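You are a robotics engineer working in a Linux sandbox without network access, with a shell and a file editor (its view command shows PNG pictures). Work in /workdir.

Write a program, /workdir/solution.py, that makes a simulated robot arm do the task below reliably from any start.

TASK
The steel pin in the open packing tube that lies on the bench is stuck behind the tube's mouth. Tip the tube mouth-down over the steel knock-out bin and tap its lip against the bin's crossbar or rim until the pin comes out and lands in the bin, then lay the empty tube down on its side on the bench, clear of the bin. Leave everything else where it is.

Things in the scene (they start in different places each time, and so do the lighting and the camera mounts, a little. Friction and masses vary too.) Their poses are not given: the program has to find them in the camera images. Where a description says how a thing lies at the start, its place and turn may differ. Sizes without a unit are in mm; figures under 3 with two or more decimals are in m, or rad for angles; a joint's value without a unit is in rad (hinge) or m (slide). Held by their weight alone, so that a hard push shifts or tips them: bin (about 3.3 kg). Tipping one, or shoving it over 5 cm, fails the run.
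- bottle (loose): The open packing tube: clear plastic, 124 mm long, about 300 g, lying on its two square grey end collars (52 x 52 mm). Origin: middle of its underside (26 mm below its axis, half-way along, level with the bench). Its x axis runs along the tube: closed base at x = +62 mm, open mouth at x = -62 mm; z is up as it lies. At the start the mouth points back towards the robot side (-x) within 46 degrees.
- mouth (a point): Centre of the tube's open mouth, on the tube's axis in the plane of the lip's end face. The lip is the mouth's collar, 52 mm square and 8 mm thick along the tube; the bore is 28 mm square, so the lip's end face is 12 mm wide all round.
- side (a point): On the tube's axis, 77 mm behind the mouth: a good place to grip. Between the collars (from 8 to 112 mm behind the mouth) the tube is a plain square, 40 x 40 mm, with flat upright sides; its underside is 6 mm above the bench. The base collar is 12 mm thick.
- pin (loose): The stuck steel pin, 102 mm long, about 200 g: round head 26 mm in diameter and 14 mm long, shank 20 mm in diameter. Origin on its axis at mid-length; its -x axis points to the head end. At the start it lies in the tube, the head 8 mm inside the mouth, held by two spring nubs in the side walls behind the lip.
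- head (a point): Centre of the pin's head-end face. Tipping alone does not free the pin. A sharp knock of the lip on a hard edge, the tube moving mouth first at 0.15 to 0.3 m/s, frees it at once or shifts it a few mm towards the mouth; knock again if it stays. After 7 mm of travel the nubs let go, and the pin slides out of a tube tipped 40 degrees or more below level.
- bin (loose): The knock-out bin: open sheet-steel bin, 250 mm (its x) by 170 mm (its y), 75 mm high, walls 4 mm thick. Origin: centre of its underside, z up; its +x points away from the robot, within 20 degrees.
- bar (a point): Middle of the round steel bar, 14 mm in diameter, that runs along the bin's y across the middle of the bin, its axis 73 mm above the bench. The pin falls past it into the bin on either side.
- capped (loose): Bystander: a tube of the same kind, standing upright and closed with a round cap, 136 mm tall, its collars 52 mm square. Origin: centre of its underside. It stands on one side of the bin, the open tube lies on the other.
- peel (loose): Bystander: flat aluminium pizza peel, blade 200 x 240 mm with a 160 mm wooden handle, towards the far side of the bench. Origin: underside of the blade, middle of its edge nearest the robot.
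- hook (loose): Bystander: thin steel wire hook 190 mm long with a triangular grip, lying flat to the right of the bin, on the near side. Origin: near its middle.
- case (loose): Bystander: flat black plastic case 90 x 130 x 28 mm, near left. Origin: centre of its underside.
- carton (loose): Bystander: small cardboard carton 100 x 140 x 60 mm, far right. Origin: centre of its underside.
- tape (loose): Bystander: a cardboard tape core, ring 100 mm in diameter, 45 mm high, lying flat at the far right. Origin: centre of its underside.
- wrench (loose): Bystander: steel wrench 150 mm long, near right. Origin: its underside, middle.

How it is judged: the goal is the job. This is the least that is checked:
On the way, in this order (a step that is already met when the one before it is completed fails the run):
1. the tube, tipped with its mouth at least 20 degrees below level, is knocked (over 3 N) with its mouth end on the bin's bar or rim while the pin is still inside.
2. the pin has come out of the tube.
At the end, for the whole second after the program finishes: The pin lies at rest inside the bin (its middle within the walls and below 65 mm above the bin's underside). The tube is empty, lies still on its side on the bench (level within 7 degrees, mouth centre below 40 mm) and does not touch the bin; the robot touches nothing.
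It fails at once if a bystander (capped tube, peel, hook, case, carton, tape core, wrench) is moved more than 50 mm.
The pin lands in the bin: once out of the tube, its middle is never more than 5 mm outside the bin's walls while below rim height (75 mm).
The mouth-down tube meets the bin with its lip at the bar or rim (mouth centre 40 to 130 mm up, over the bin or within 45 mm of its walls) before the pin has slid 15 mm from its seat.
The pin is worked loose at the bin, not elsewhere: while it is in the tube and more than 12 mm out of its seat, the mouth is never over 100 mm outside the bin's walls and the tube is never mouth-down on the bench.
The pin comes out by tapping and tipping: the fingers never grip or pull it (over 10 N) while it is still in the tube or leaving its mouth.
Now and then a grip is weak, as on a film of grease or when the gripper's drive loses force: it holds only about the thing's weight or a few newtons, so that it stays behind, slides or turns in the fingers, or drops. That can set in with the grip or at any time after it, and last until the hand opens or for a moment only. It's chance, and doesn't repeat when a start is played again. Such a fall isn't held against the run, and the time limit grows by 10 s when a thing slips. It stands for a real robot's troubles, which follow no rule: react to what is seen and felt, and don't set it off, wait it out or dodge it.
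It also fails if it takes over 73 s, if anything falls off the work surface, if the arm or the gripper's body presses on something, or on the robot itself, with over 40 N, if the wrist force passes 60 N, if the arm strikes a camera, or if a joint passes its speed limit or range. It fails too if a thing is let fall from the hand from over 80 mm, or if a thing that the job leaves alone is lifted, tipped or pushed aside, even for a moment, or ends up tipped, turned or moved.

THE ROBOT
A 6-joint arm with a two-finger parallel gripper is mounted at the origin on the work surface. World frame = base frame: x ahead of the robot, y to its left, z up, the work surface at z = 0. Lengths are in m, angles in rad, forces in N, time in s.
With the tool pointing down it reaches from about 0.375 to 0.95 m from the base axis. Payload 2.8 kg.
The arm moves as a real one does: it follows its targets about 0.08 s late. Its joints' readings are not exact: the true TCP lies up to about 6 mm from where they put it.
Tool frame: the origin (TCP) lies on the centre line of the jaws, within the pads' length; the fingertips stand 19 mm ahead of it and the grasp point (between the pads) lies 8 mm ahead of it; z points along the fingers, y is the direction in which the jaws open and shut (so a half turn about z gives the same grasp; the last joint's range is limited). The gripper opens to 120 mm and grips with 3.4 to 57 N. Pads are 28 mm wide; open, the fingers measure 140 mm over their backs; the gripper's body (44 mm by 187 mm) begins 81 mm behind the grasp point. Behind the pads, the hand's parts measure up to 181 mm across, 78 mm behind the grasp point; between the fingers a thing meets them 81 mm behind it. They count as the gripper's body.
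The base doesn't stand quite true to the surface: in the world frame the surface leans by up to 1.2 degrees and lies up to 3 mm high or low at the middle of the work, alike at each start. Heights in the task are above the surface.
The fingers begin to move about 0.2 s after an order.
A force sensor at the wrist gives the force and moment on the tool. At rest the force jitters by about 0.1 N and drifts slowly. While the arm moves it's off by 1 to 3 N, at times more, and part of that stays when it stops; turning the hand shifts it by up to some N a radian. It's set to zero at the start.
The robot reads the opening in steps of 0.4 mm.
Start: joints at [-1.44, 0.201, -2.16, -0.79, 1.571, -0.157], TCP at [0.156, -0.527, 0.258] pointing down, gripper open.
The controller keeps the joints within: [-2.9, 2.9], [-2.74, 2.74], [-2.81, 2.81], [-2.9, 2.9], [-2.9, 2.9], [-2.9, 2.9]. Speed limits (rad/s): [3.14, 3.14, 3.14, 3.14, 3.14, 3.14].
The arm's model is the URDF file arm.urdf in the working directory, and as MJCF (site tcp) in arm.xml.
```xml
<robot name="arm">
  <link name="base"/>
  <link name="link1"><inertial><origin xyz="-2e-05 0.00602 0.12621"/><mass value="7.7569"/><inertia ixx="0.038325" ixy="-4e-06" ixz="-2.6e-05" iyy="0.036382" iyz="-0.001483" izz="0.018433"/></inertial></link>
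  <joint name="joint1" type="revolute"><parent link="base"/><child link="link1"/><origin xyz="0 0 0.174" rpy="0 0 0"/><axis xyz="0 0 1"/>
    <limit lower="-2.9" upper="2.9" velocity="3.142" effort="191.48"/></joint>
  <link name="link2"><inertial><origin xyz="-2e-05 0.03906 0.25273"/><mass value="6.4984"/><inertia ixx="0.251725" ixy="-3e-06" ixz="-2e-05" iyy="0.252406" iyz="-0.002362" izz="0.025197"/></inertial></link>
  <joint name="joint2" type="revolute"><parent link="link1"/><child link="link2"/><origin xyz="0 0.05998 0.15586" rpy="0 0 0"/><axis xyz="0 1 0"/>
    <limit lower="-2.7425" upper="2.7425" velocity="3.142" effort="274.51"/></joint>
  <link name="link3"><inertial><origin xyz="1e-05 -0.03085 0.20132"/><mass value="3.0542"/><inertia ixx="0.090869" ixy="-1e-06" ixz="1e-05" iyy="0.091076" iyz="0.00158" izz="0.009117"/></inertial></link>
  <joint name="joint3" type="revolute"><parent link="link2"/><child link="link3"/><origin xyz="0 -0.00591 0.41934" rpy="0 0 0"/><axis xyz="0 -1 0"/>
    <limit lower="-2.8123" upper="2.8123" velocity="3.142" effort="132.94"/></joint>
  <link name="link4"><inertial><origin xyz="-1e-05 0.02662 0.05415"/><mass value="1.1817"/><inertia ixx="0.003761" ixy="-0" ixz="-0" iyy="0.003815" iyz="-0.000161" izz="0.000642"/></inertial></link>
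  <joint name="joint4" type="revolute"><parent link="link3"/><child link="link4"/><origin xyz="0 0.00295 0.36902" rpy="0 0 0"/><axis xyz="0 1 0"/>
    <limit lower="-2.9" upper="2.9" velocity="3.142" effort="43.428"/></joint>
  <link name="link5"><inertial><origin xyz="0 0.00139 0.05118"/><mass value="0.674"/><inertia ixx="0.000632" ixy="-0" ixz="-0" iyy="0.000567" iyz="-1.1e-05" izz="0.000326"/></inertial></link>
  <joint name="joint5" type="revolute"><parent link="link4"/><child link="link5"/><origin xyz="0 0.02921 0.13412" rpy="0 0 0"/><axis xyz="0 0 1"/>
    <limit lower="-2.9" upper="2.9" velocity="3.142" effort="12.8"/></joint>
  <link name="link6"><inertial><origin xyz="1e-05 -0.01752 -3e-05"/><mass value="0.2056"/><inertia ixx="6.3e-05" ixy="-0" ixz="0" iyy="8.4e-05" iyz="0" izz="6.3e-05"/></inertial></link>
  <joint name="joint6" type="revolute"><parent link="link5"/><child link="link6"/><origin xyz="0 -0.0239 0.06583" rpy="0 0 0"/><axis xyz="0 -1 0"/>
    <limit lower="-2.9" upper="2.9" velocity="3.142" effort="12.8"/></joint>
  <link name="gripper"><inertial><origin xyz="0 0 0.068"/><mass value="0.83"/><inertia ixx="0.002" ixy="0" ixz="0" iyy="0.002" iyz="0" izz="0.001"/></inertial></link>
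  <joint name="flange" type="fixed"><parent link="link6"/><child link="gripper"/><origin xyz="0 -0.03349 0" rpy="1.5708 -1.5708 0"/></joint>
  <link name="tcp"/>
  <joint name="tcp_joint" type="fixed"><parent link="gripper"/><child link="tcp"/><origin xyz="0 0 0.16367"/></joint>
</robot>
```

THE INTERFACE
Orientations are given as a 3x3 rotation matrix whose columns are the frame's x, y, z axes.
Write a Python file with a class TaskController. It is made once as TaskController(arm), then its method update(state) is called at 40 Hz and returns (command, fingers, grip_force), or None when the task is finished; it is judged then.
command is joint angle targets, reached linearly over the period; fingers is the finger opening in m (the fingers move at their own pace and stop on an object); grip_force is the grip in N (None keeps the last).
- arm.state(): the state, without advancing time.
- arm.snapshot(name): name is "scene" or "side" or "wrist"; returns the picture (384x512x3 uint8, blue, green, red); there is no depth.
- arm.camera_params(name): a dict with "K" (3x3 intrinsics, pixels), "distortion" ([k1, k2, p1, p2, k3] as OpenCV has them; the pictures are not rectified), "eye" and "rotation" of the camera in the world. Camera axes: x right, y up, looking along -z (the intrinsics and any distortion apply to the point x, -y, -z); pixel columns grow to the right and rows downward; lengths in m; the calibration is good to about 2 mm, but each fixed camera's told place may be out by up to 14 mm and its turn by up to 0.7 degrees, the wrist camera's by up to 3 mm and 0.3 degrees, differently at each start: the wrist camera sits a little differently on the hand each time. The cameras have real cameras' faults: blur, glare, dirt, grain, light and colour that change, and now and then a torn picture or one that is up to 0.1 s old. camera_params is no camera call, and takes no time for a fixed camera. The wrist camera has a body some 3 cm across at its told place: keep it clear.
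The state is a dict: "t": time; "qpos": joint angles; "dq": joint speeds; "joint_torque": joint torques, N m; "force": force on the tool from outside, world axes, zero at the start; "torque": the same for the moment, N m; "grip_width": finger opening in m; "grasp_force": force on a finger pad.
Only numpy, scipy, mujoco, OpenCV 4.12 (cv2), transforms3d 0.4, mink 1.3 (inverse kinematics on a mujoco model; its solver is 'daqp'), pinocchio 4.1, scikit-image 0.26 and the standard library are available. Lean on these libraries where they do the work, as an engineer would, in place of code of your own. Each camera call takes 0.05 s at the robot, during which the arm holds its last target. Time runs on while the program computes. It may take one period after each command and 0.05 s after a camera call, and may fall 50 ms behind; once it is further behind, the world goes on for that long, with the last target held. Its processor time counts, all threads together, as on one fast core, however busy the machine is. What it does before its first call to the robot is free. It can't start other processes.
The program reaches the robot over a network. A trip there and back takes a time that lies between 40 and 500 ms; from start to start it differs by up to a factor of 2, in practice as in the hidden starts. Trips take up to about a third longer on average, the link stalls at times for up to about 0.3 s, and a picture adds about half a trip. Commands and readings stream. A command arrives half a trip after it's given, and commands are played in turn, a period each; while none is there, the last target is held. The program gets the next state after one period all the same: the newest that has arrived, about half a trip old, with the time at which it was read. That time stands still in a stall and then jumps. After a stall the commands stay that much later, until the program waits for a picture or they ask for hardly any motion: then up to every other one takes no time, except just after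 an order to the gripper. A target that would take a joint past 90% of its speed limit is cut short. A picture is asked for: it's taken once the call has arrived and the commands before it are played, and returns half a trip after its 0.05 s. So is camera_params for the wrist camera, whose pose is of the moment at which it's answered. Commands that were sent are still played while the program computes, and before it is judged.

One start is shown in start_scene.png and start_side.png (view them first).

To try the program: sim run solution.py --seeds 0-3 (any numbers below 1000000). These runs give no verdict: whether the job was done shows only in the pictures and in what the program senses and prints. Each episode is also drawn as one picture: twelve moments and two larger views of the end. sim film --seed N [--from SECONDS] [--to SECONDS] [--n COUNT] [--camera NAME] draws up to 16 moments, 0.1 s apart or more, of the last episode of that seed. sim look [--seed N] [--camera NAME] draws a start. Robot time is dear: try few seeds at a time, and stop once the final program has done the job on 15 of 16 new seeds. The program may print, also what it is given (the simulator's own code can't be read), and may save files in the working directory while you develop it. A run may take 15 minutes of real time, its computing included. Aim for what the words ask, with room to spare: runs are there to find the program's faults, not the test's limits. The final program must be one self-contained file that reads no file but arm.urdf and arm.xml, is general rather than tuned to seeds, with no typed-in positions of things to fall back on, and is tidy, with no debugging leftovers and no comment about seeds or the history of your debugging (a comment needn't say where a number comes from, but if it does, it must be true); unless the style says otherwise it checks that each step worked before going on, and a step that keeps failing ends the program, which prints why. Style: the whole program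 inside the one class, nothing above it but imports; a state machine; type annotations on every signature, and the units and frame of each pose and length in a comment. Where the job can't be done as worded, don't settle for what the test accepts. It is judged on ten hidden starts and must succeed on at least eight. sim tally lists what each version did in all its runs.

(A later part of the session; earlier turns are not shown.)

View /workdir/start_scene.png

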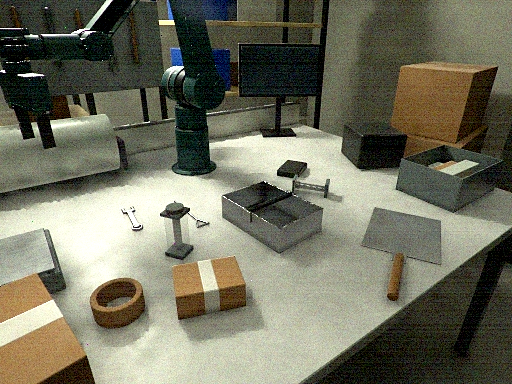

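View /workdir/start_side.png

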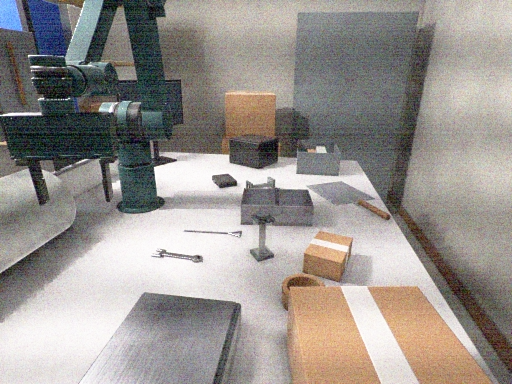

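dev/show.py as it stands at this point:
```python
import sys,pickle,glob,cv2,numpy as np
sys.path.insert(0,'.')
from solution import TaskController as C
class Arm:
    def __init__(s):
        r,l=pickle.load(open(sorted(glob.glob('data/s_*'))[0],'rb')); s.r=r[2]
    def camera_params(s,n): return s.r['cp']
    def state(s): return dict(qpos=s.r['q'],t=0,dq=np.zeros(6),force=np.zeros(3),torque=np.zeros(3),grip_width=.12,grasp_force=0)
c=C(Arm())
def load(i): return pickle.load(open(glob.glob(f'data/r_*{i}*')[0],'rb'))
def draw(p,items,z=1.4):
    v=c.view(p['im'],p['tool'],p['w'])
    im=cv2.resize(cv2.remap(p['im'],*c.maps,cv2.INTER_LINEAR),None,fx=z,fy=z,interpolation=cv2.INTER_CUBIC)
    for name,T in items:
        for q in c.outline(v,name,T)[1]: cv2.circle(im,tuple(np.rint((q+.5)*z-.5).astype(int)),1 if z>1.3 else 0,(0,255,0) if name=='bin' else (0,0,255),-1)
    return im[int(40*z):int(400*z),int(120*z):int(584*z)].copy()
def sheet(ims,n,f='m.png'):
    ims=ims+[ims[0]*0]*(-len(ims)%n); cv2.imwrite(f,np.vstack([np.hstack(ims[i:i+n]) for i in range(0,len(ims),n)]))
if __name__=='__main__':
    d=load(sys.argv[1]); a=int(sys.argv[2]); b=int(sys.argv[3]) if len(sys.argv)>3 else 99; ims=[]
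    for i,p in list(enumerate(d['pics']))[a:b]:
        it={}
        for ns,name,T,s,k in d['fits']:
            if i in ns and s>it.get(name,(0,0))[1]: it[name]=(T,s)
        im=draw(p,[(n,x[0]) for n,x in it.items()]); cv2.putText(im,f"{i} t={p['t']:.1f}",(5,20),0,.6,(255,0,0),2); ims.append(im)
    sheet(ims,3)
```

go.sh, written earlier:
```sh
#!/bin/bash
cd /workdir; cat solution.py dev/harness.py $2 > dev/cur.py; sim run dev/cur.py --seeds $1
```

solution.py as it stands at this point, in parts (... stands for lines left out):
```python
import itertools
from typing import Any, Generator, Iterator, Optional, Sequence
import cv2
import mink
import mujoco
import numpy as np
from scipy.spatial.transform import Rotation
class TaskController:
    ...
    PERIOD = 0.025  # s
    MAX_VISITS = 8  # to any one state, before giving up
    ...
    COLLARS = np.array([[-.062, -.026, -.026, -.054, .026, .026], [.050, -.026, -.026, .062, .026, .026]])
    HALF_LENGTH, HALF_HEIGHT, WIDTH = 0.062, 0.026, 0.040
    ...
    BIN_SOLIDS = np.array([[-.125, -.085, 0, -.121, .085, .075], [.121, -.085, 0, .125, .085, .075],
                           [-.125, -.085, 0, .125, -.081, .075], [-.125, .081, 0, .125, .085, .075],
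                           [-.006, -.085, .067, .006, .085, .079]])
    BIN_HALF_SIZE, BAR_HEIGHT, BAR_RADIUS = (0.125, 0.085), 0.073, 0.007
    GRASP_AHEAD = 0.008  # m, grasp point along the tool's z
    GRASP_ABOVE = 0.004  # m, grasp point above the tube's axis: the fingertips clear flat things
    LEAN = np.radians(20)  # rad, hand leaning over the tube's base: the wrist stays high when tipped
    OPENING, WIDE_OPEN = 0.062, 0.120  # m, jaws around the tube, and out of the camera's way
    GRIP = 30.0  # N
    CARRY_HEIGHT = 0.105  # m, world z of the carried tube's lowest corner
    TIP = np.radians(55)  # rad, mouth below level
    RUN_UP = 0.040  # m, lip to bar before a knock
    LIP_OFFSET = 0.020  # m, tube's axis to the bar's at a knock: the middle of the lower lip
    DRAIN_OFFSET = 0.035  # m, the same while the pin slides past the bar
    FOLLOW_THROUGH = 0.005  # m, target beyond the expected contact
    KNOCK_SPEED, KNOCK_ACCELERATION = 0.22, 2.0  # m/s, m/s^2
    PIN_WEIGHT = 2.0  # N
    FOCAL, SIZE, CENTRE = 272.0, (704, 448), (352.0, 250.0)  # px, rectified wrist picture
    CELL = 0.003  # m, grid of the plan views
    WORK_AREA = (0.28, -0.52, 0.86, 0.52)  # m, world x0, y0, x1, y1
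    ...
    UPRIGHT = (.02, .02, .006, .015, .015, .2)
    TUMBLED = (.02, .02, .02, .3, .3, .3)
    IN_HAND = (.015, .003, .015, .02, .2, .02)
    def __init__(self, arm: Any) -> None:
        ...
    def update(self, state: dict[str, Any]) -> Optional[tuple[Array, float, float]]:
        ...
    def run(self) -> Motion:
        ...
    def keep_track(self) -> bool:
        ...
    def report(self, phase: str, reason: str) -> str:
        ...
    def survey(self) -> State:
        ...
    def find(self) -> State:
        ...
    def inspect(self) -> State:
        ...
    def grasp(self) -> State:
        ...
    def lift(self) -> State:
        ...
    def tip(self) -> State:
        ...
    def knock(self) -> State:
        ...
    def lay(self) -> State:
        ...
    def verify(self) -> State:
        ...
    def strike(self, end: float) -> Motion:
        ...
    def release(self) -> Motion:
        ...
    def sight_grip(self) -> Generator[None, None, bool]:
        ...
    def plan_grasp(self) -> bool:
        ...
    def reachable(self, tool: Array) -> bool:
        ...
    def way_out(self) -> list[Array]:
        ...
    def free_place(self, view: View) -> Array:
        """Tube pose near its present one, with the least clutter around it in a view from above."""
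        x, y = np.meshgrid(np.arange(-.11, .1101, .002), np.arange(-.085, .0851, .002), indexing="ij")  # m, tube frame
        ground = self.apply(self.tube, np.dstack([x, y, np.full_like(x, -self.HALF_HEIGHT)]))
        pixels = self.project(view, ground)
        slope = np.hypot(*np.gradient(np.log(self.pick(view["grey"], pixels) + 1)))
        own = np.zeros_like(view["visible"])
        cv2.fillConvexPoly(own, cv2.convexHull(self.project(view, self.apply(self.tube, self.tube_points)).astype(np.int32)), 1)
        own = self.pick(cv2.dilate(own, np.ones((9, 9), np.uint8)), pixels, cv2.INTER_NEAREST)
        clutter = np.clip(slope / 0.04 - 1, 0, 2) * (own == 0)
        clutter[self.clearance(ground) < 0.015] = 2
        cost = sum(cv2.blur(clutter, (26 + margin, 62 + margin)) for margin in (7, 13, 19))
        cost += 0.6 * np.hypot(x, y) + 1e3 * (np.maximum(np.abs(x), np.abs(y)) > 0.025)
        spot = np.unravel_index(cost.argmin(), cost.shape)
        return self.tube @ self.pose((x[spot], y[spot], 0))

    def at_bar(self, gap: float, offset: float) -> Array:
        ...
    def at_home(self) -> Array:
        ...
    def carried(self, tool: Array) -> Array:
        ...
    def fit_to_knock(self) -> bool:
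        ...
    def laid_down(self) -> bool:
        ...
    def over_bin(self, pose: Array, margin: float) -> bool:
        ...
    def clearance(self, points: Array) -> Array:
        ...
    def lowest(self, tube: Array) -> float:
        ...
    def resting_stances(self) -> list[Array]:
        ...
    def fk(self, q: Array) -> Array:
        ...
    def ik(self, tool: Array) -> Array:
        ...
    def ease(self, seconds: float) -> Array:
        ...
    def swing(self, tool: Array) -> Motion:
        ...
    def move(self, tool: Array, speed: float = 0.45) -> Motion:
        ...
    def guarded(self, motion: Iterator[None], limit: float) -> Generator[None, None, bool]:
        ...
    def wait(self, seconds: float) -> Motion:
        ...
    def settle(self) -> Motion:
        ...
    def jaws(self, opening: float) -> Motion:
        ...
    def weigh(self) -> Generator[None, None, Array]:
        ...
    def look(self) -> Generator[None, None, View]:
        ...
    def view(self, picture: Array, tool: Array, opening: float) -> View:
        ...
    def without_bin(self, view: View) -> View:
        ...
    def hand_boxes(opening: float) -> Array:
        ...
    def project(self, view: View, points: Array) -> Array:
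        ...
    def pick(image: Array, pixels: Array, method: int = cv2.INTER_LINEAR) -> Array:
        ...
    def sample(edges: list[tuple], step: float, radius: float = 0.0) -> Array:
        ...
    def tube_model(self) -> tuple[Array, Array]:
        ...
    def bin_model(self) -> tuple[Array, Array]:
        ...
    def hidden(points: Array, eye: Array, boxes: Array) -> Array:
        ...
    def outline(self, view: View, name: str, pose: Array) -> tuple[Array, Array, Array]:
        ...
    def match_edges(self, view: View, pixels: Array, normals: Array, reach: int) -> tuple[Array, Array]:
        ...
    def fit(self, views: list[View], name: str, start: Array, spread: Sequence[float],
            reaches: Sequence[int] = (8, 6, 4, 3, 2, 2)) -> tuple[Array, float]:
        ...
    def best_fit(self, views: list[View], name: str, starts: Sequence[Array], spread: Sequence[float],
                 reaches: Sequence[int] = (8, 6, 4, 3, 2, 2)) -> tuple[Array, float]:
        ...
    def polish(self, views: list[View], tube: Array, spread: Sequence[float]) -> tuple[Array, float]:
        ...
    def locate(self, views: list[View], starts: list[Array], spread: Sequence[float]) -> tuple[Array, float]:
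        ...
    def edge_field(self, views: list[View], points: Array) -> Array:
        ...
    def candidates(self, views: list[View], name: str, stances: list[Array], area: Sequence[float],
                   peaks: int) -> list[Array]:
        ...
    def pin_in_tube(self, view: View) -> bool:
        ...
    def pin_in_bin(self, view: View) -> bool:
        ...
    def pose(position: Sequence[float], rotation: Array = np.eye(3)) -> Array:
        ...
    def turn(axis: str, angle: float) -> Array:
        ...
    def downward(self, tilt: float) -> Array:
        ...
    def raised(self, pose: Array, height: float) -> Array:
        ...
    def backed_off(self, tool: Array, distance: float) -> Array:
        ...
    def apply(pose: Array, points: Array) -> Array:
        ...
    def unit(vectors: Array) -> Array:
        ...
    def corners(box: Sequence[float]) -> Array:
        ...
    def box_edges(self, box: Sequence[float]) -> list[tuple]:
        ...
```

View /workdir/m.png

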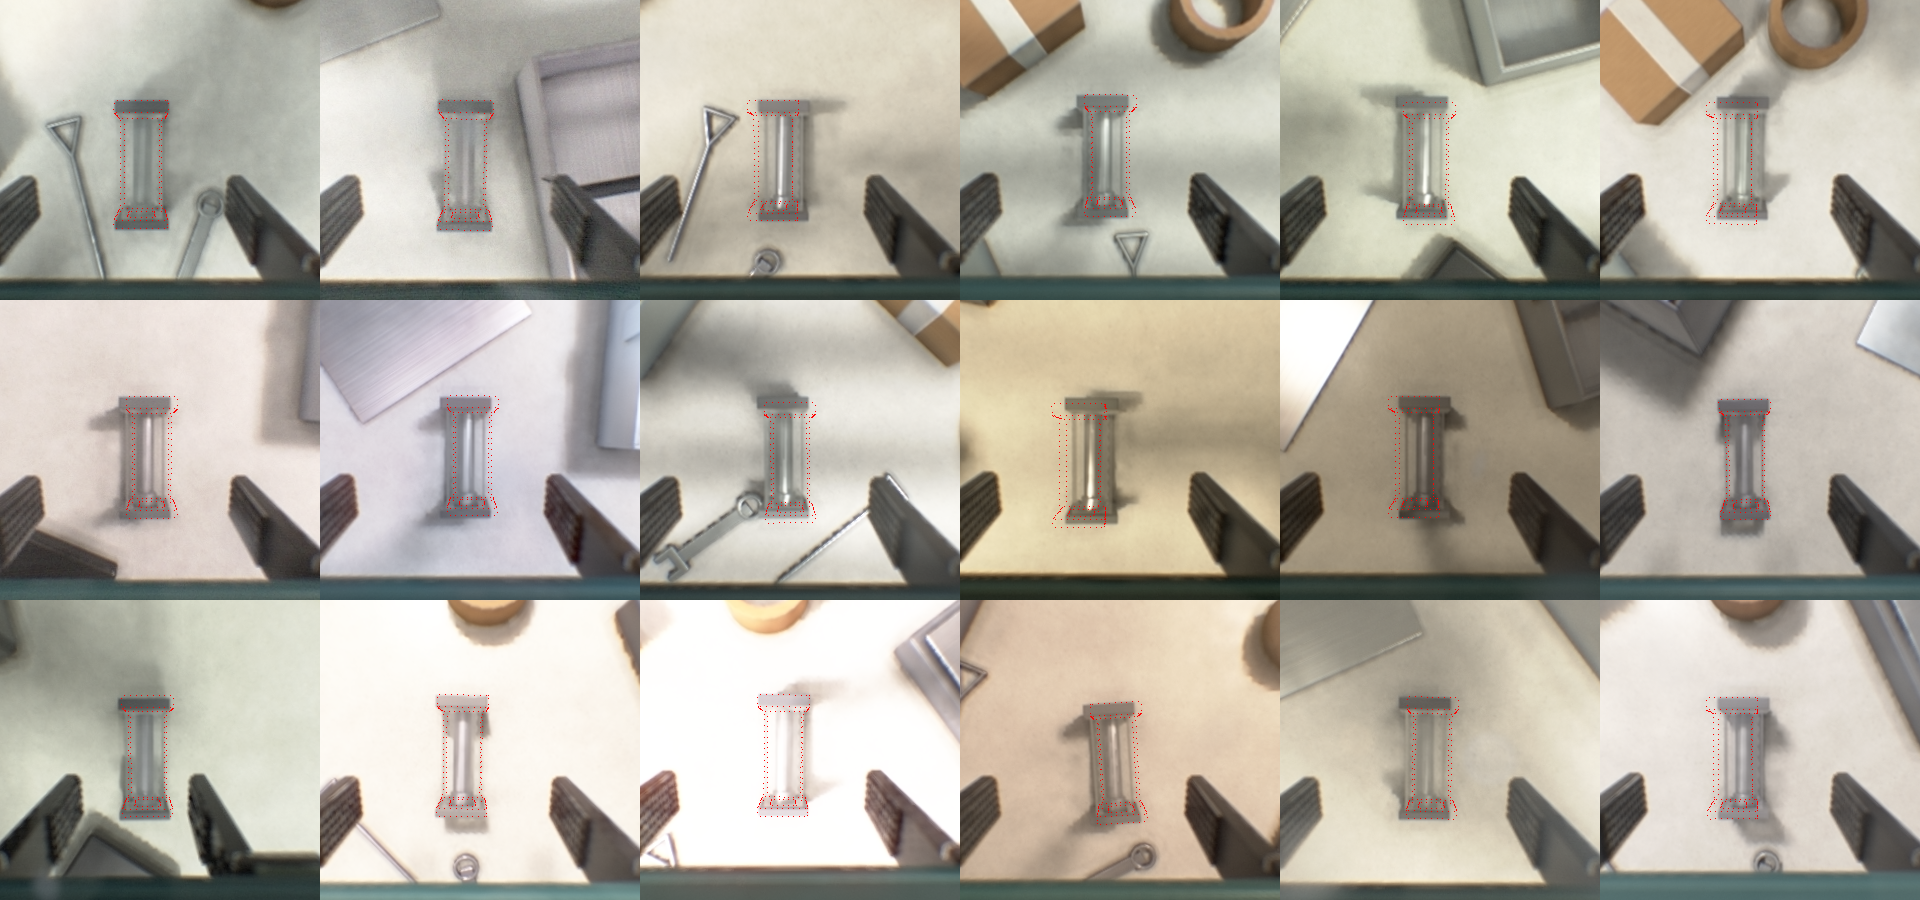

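```bash
cd /workdir; python - <<'E'
s=open('solution.py').read()
s=s.replace("np.clip(slope / 0.04 - 1, 0, 2)","np.clip(slope / 0.06 - 1, 0, 2)")
s=s.replace("cost = sum(cv2.blur(clutter, (26 + margin, 62 + margin)) for margin in (7, 13, 19))","cost = sum(weight * cv2.blur(clutter, (26 + margin, 62 + margin)) for margin, weight in ((5, 6), (11, 2), (17, 1)))")
open('solution.py','w').write(s)
h=open('dev/harness.py').read()
h+='''    def sh(s,T): return np.round(np.r_[T[:3,3]*1000,Rotation.from_matrix(T[:3,:3]).as_euler('xyz',degrees=True)],1)
    def polish(s,views,tube,spread):
        r=super().polish(views,tube,spread)
        if s.phase in('inspect','verify'): print(f"   {s.state['t']:.1f} {s.phase} pic {views[-1]['n']} tube",s.sh(r[0]),round(r[1],2))
        return r
    def locate(s,views,starts,spread):
        r=super().locate(views,starts,spread); print(f"   {s.state['t']:.1f} {s.phase} pic {views[-1]['n']} located",s.sh(r[0]),round(r[1],2),'bin',s.sh(s.bin)); return r
    def sight_grip(s):
        r=yield from super().sight_grip()
        print(f"   {s.state['t']:.1f} {s.phase} pic {len(s._pics)-1} held",s.sh(s.hold@s.held),round(max(f[3] for f in s._fits if f[0]==[len(s._pics)-1]),2),'slip' if r else '',f"w {s.state['grip_width']:.3f} f {s.state['grasp_force']:.0f} gap {s.contact_gap*1e3:.1f} hold",s.sh(s.hold)[[0,4,5]]); return r
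'''
open('dev/harness.py','w').write(h)
E
cd dev/q; touch 2_tip_1.7_open_0.5 3_knock_1.2_open_0.5 5_lay_0.2_open_0.5 6_tip_1.2_open_0.5; cd ../..; dev/go.sh 20,21,24,30 dev/fault.py
```

```text
seed 20: stopped at 73.00 s: out of time (73.0 s, 4.72 s of it while the program computed)
  peaks (forces smoothed over 0.04 s; joint_speed as a share of its limit): {'wrist_N': 13.65, 'joint_speed': 0.77}
  printed:
    id 1799214730.0_1.2233
    FAULT ['tip', '1.7', 'open', '0.5']
       4.6 survey pic 2 located [421.7 365.1  31.2  -0.5  -0.2  44.6] 0.39 bin [641.8 -17.4   0.3  -0.2   0.1   1. ]
       7.3 inspect pic 3 tube [420.2 361.9  35.3   0.    0.1  45.1] 0.38
       9.0 inspect pic 4 tube [420.8 362.2  32.3   0.7  -0.   44.8] 0.44
       13.5 lift pic 5 held [ 0.7  1.   1.7  0.2 -0.5 -0.1] 0.52  w 0.040 f 30 gap 0.0 hold [ 4.7 20.   0. ]
     16.2 s  tip -> find: the tube has left the fingers
       21.1 find pic 8 located [700.8   3.2  67.4  83.  -87.9 -63.5] 0.35 bin [641.2 -17.7   0.4  -0.1   0.1   1.4]
       24.2 inspect pic 9 tube [698.9   1.3  71.6 124.9 -85.8 -15.6] 0.57
       26.8 inspect pic 10 tube [704.1  -1.9  68.1  -4.6 -88.  113.9] 0.48
       34.7 lift pic 11 held [ 13.    1.1 -10.9  -0.3 -44.3   0.2] 0.4 slip w 0.040 f 30 gap 0.0 hold [ 6.6 35.   0. ]
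     34.7 s  lift -> lay: this grip will not do for knocking
       40.5 lay pic 12 held [ 12.5   2.  -12.4  -0.6 -44.5   0.4] 0.44  w 0.040 f 30 gap 0.0 hold [ 6.6 35.   0. ]
       46.1 verify pic 13 tube [420.4 366.   57.4   1.7 -43.6  46.9] 0.54
     46.1 s  verify -> inspect: the tube does not lie flat and clear of the bin
       48.4 inspect pic 14 tube [422.7 370.   47.6  -2.1 -42.1  48.6] 0.27
       49.5 inspect pic 15 tube [418.6 366.1  41.5  -3.7 -36.6  48.4] 0.22
       54.0 lift pic 16 held [-22.    0.6  -2.6  -0.1  30.5   0.1] 0.38 slip w 0.040 f 29 gap 0.0 hold [ 4.7 20.   0. ]
     54.0 s  lift -> lay: the grip is weak
       55.6 lay pic 17 held [-30.5  -1.6 -17.3  -0.5  30.4   0.2] 0.48 slip w 0.040 f 29 gap 0.0 hold [ 4.7 20.   0. ]
       61.2 verify pic 18 tube [421.6 366.1  31.    1.5  -2.4  46. ] 0.37
     61.2 s  verify -> inspect: the pin is still in the tube
       62.6 inspect pic 19 tube [422.7 366.1  47.5   2.6  -5.4  45.5] 0.34
       64.1 inspect pic 20 tube [423.2 365.4  49.5   1.5  -6.3  44.7] 0.32
       68.8 lift pic 21 held [-5.   1.1 12.3  0.2 32.4  0.7] 0.5 slip w 0.040 f 30 gap 0.0 hold [ 4.7 20.   0. ]
     68.8 s  lift -> lay: the grip is weak
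       70.8 lay pic 22 held [-10.    1.  -10.3   0.1  26.   -0. ] 0.45 slip w 0.040 f 30 gap 0.0 hold [ 4.7 20.   0. ]
seed 21: ran (73.03 s, 10.11 s of it while the program computed)
  peaks (forces smoothed over 0.04 s; joint_speed as a share of its limit): {'wrist_N': 12.19, 'joint_speed': 0.57}
  printed:
    id 1799214730.1_1.2118
    FAULT ['lay', '0.2', 'open', '0.5']
       4.8 survey pic 2 located [550.4 246.5  26.2  -0.2   0.3 -35.3] 0.36 bin [608.6 -22.5  -2.2   0.5   0.1 -16.2]
       7.4 inspect pic 3 tube [548.8 246.   33.3  -0.2   0.2 -35.4] 0.47
       9.0 inspect pic 4 tube [549.4 245.9  29.8   0.2   0.5 -35.2] 0.47
       13.6 lift pic 5 held [ 0.4  0.8  1.7  0.2 -0.  -0.1] 0.42  w 0.040 f 30 gap 0.0 hold [ 4.7 20.   0. ]
       16.5 tip pic 6 held [ 0.9  0.9  2.4  0.4 -0.8 -0.1] 0.51  w 0.040 f 30 gap 0.0 hold [ 4.7 20.   0. ]
       20.1 knock pic 7 held [ 1.1  0.8  2.4  0.3 -0.7 -0.1] 0.58  w 0.040 f 30 gap 0.0 hold [ 4.7 20.   0. ]
     20.1 s  knock -> lay: the tube is 1.9 N lighter
     21.3 s  lay -> find: the tube has left the fingers
       26.6 find pic 10 located [663.2 -87.9  63.    0.8 -38.8 -37.3] 0.42 bin [607.3 -22.5   0.4   0.5   0.1 -16.3]
     26.6 s  inspect -> find: no way to grip the tube
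       32.7 find pic 13 located [662.8 -88.2  62.6   0.5 -39.  -37.2] 0.43 bin [606.8 -22.9   0.4   0.5   0.1 -16.2]
     32.7 s  inspect -> find: no way to grip the tube
       39.0 find pic 16 located [662.9 -88.1  62.7   0.6 -39.  -37.2] 0.44 bin [606.9 -22.9   0.4   0.5   0.1 -16.2]
     39.0 s  inspect -> find: no way to grip the tube
       45.3 find pic 19 located [663.  -88.1  62.7   0.6 -39.  -37.2] 0.43 bin [606.9 -22.9   0.5   0.5   0.1 -16.2]
     45.3 s  inspect -> find: no way to grip the tube
       51.6 find pic 22 located [662.9 -88.1  62.7   0.6 -39.  -37.2] 0.44 bin [606.9 -22.9   0.5   0.5   0.1 -16.2]
     51.6 s  inspect -> find: no way to grip the tube
       58.0 find pic 25 located [662.9 -88.1  62.4   0.5 -39.  -37.1] 0.43 bin [606.8 -22.9   0.4   0.5   0.1 -16.2]
     58.0 s  inspect -> find: no way to grip the tube
       64.3 find pic 28 located [662.9 -88.1  62.7   0.6 -39.  -37.2] 0.43 bin [606.9 -22.9   0.5   0.6   0.1 -16.2]
     64.3 s  inspect -> find: no way to grip the tube
       70.5 find pic 31 located [662.9 -88.1  62.8   0.7 -39.  -37.2] 0.44 bin [606.9 -22.9   0.5   0.6   0.1 -16.2]
     70.5 s  inspect -> failed: this step keeps failing
seed 24: stopped at 73.00 s: out of time (73.0 s, 5.2 s of it while the program computed)
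  peaks (forces smoothed over 0.04 s; joint_speed as a share of its limit): {'wrist_N': 36.18, 'joint_speed': 0.67}
  printed:
    id 1799214730.1_1.2263
    FAULT ['knock', '1.2', 'open', '0.5']
       4.3 survey pic 2 located [ 500.9 -385.4   19.5    0.2   -0.3  -36.9] 0.32 bin [599.3  73.2  -4.3   0.9   0.    0.8]
       7.4 inspect pic 3 tube [ 500.  -387.4   23.7   -0.    -0.2  -37.6] 0.32
       9.0 inspect pic 4 tube [ 499.9 -387.3   21.2    0.     0.   -37.7] 0.38
       13.5 lift pic 5 held [-1.2  3.2  0.5  0.2  0.4  0. ] 0.49  w 0.040 f 30 gap 0.0 hold [ 4.7 20.   0. ]
       16.6 tip pic 6 held [-0.7  3.3  1.2  0.3 -0.5 -0.1] 0.46  w 0.040 f 30 gap 0.0 hold [ 4.7 20.   0. ]
     18.7 s  knock -> find: the tube has left the fingers
       23.6 find pic 9 located [534.  129.2   4.    6.1   8.    1.4] 0.26 bin [597.6  73.1  -2.    1.    0.1   0.7]
     23.6 s  inspect -> find: no way to grip the tube
       30.1 find pic 12 located [663.   85.9 106.8  -3.8  -4.2   1.6] 0.28 bin [598.1  72.6  -0.2   1.    0.1   0.7]
       32.6 inspect pic 13 tube [668.6  83.4 108.9  -4.2   0.7  -0.3] 0.35
       34.2 inspect pic 14 tube [669.   82.9 100.8   2.3   4.8   2.2] 0.32
       38.8 lift pic 15 held [-38.7  -0.   14.3  -0.2  37.9  -0.2] 0.5 slip w 0.040 f 30 gap 0.0 hold [ 4.7 20.   0. ]
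     38.8 s  lift -> lay: this grip will not do for knocking
       42.8 lay pic 16 held [-36.5   2.   10.8  -0.2  36.6  -0.5] 0.54  w 0.040 f 30 gap 0.0 hold [ 4.7 20.   0. ]
       49.1 verify pic 17 tube [ 510.  -393.1    3.     4.9   -1.1  -38.4] 0.03
     49.1 s  verify -> find: the tube is not where it was left
       54.4 find pic 20 located [ 540.2 -415.8   21.5   -1.     0.3  142.6] 0.27 bin [598.1  72.6  -0.2   1.    0.1   0.7]
       57.0 inspect pic 21 tube [ 541.3 -417.7   25.1    0.8    0.1  -37.5] 0.24
       58.5 inspect pic 22 tube [ 541.2 -417.5   21.1    0.9    0.4  -37.6] 0.34
       62.8 lift pic 23 held [-1.9  3.1 -0.3 -0.5  0.2  0.3] 0.5  w 0.040 f 30 gap 0.0 hold [ 4.7 20.   0. ]
       66.0 tip pic 24 held [-1.5  3.1  0.5 -0.3 -0.7  0.2] 0.51  w 0.040 f 30 gap 0.0 hold [ 4.7 20.   0. ]
       69.6 knock pic 25 held [-1.5  3.2  0.4 -0.1 -0.7  0.3] 0.52  w 0.040 f 30 gap 0.0 hold [ 4.7 20.   0. ]
     69.6 s  knock -> knock: the tube is no lighter
       72.9 knock pic 26 held [-1.3  3.1  0.3 -0.1 -0.9  0.3] 0.53  w 0.040 f 30 gap 0.0 hold [ 4.7 20.   0. ]
     72.9 s  knock -> knock: the tube is no lighter
seed 30: ran (60.42 s, 2.38 s of it while the program computed)
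  peaks (forces smoothed over 0.04 s; joint_speed as a share of its limit): {'wrist_N': 17.08, 'joint_speed': 0.67}
  printed:
    id 1799214730.7_1.2158
    FAULT ['tip', '1.2', 'open', '0.5']
       4.6 survey pic 2 located [459.7 265.5  27.4  -0.4   0.4 -35.6] 0.38 bin [540.2  40.3  -4.6   0.6  -0.4   4.1]
       7.2 inspect pic 3 tube [459.  264.6  31.    0.2   0.5 -35.4] 0.37
       8.8 inspect pic 4 tube [459.3 264.6  29.2   0.8   0.6 -35.6] 0.43
       13.4 lift pic 5 held [-0.4  1.1  1.9  0.3 -0.3 -0.2] 0.43  w 0.040 f 30 gap 0.0 hold [ 4.7 20.   0. ]
     15.5 s  tip -> find: the tube has left the fingers
       20.8 find pic 8 located [545.7 172.7  28.3   6.3  -1.3  24.5] 0.3 bin [539.   39.3  -1.8   0.6  -0.4   4.1]
       23.5 inspect pic 9 tube [544.5 172.4  30.6   5.7  -5.1  21.5] 0.37
       25.0 inspect pic 10 tube [543.7 170.4  27.7   1.5  -0.3  20.8] 0.38
       29.4 lift pic 11 held [ 0.5  0.6  2.   0.  -0.7  0. ] 0.4  w 0.040 f 30 gap 0.0 hold [16.7 20.   0. ]
       32.2 tip pic 12 held [ 0.5  1.   2.1  0.  -1.1 -0. ] 0.52  w 0.040 f 30 gap 0.0 hold [16.7 20.   0. ]
       35.9 knock pic 13 held [ 0.8  0.9  2.1  0.2 -1.4 -0. ] 0.49  w 0.040 f 30 gap 0.0 hold [16.7 20.   0. ]
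     35.9 s  knock -> knock: the tube is no lighter
       39.5 knock pic 14 held [ 1.1  0.9  2.1  0.2 -1.5 -0.1] 0.5  w 0.040 f 30 gap 0.0 hold [16.7 20.   0. ]
     39.5 s  knock -> knock: the tube is no lighter
       42.8 knock pic 15 held [ 1.   1.   1.8  0.3 -1.6 -0.2] 0.51  w 0.040 f 30 gap 0.0 hold [16.7 20.   0. ]
     42.8 s  knock -> knock: the tube is no lighter
       46.2 knock pic 16 held [ 1.3  0.9  2.   0.4 -1.8 -0.1] 0.49  w 0.040 f 30 gap 0.0 hold [16.7 20.   0. ]
     46.2 s  knock -> knock: the tube is no lighter
       49.6 knock pic 17 held [ 1.5  1.   1.9  0.3 -1.8 -0.2] 0.49  w 0.040 f 30 gap 0.0 hold [16.7 20.   0. ]
     49.6 s  knock -> lay: the tube is no lighter
       53.0 lay pic 18 held [ 0.4  1.   1.   0.3 -1.4 -0. ] 0.48  w 0.040 f 30 gap 0.0 hold [16.7 20.   0. ]
       56.7 verify pic 19 tube [460.3 262.3  30.9   1.3   0.6 -35.9] 0.53
     58.9 s  verify -> done: the pin is in the bin and the tube lies on the bench
seed 20 drawn, picture: /workdir/pics/film_27_20.png
seed 21 drawn, picture: /workdir/pics/film_27_21.png
seed 24 drawn, picture: /workdir/pics/film_27_24.png
seed 30 drawn, picture: /workdir/pics/film_27_30.png
4 run
```

```bash
cd /workdir; cat > dev/show2.py <<'E'
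import sys; sys.path.insert(0,'dev')
from show import *
ims=[]
for arg in sys.argv[1:]:
    i,ks=arg.split(':'); d=load(i)
    for k in map(int,ks.split(',')):
        p=d['pics'][k]; it={}
        for ns,name,T,s,n in d['fits']:
            if k in ns and name=='tube' and s>it.get(name,(0,0))[1]: it[name]=(T,s)
        im=draw(p,[(n,x[0]) for n,x in it.items()],1.25)[30:,60:520].copy(); cv2.putText(im,f"{i[-6:]} {k} t={p['t']:.1f}",(5,20),0,.6,(255,0,0),2); ims.append(im)
sheet(ims,4)
E
python dev/show2.py 30.0_1.2233:6,9,10,11,13,14,15,18 30.1_1.2263:7,8,9,13,14,15,17,22 30.1_1.2118:8,9,10 30.7_1.2158:10
```

View /workdir/m.png

```bash
cd /workdir; sim film --seed 30 --from 14.6 --to 16.1 --n 12 --camera side
```

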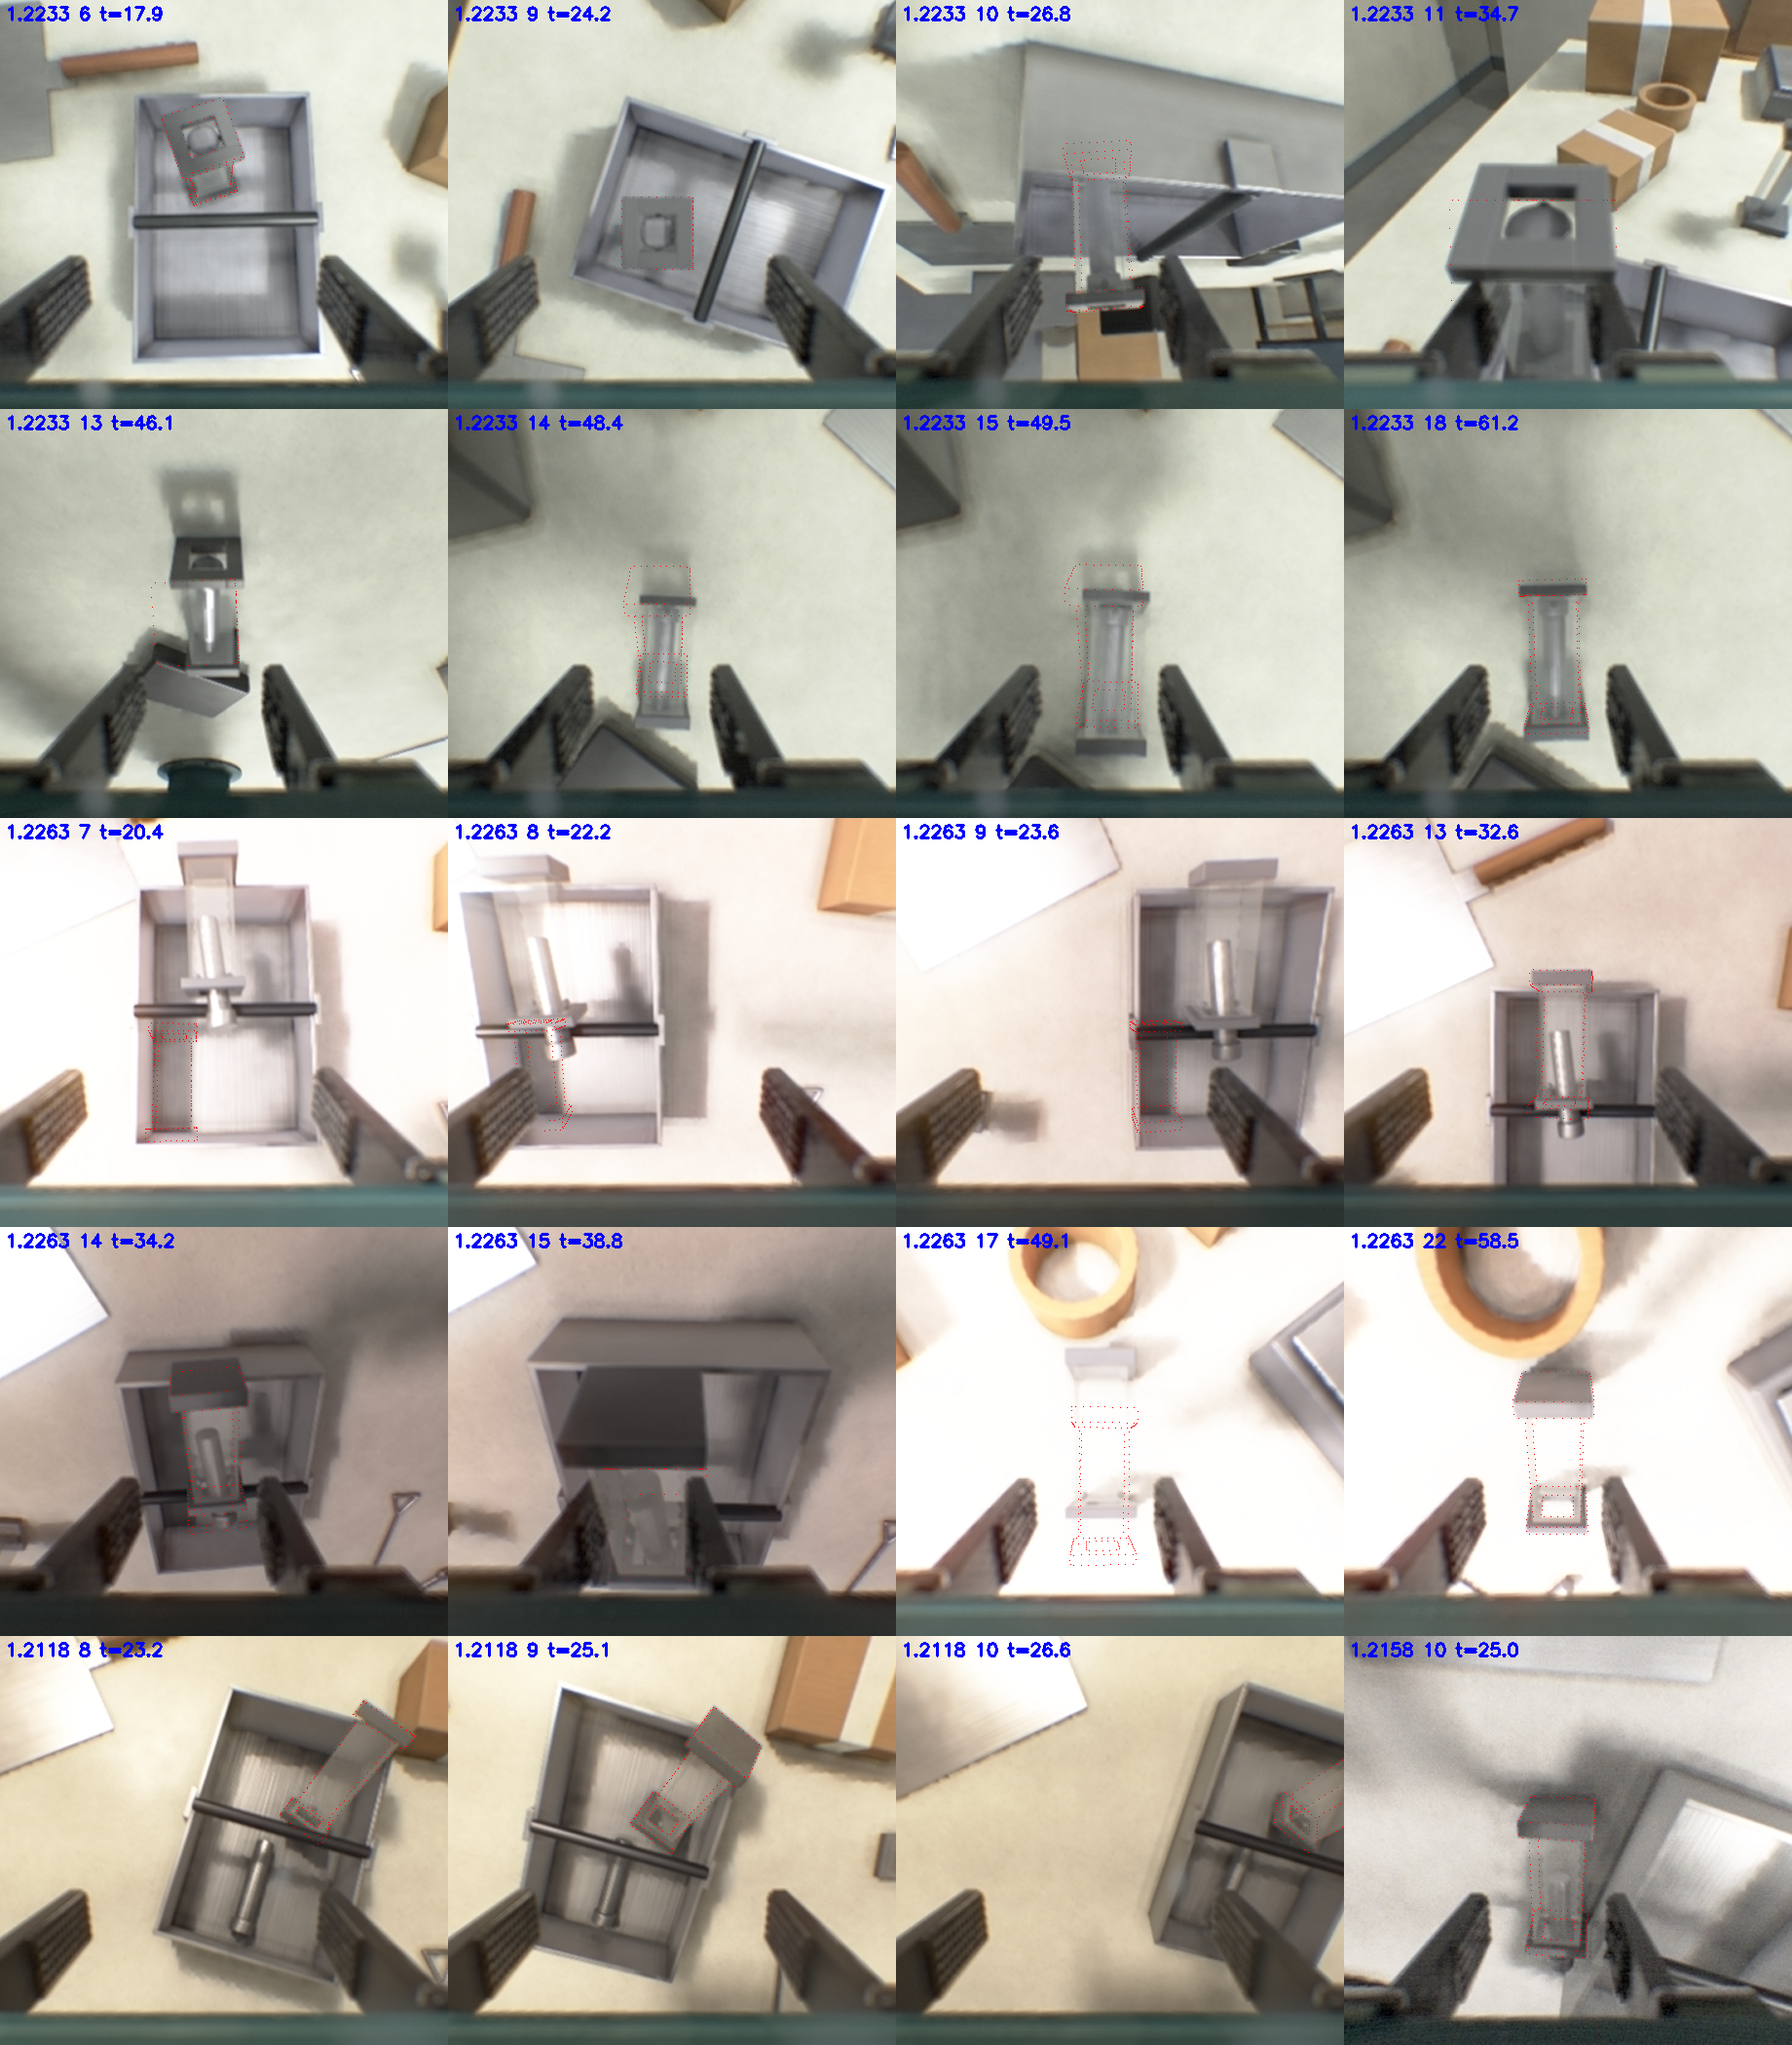

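```text
picture: /workdir/pics/part_0_30.png
```

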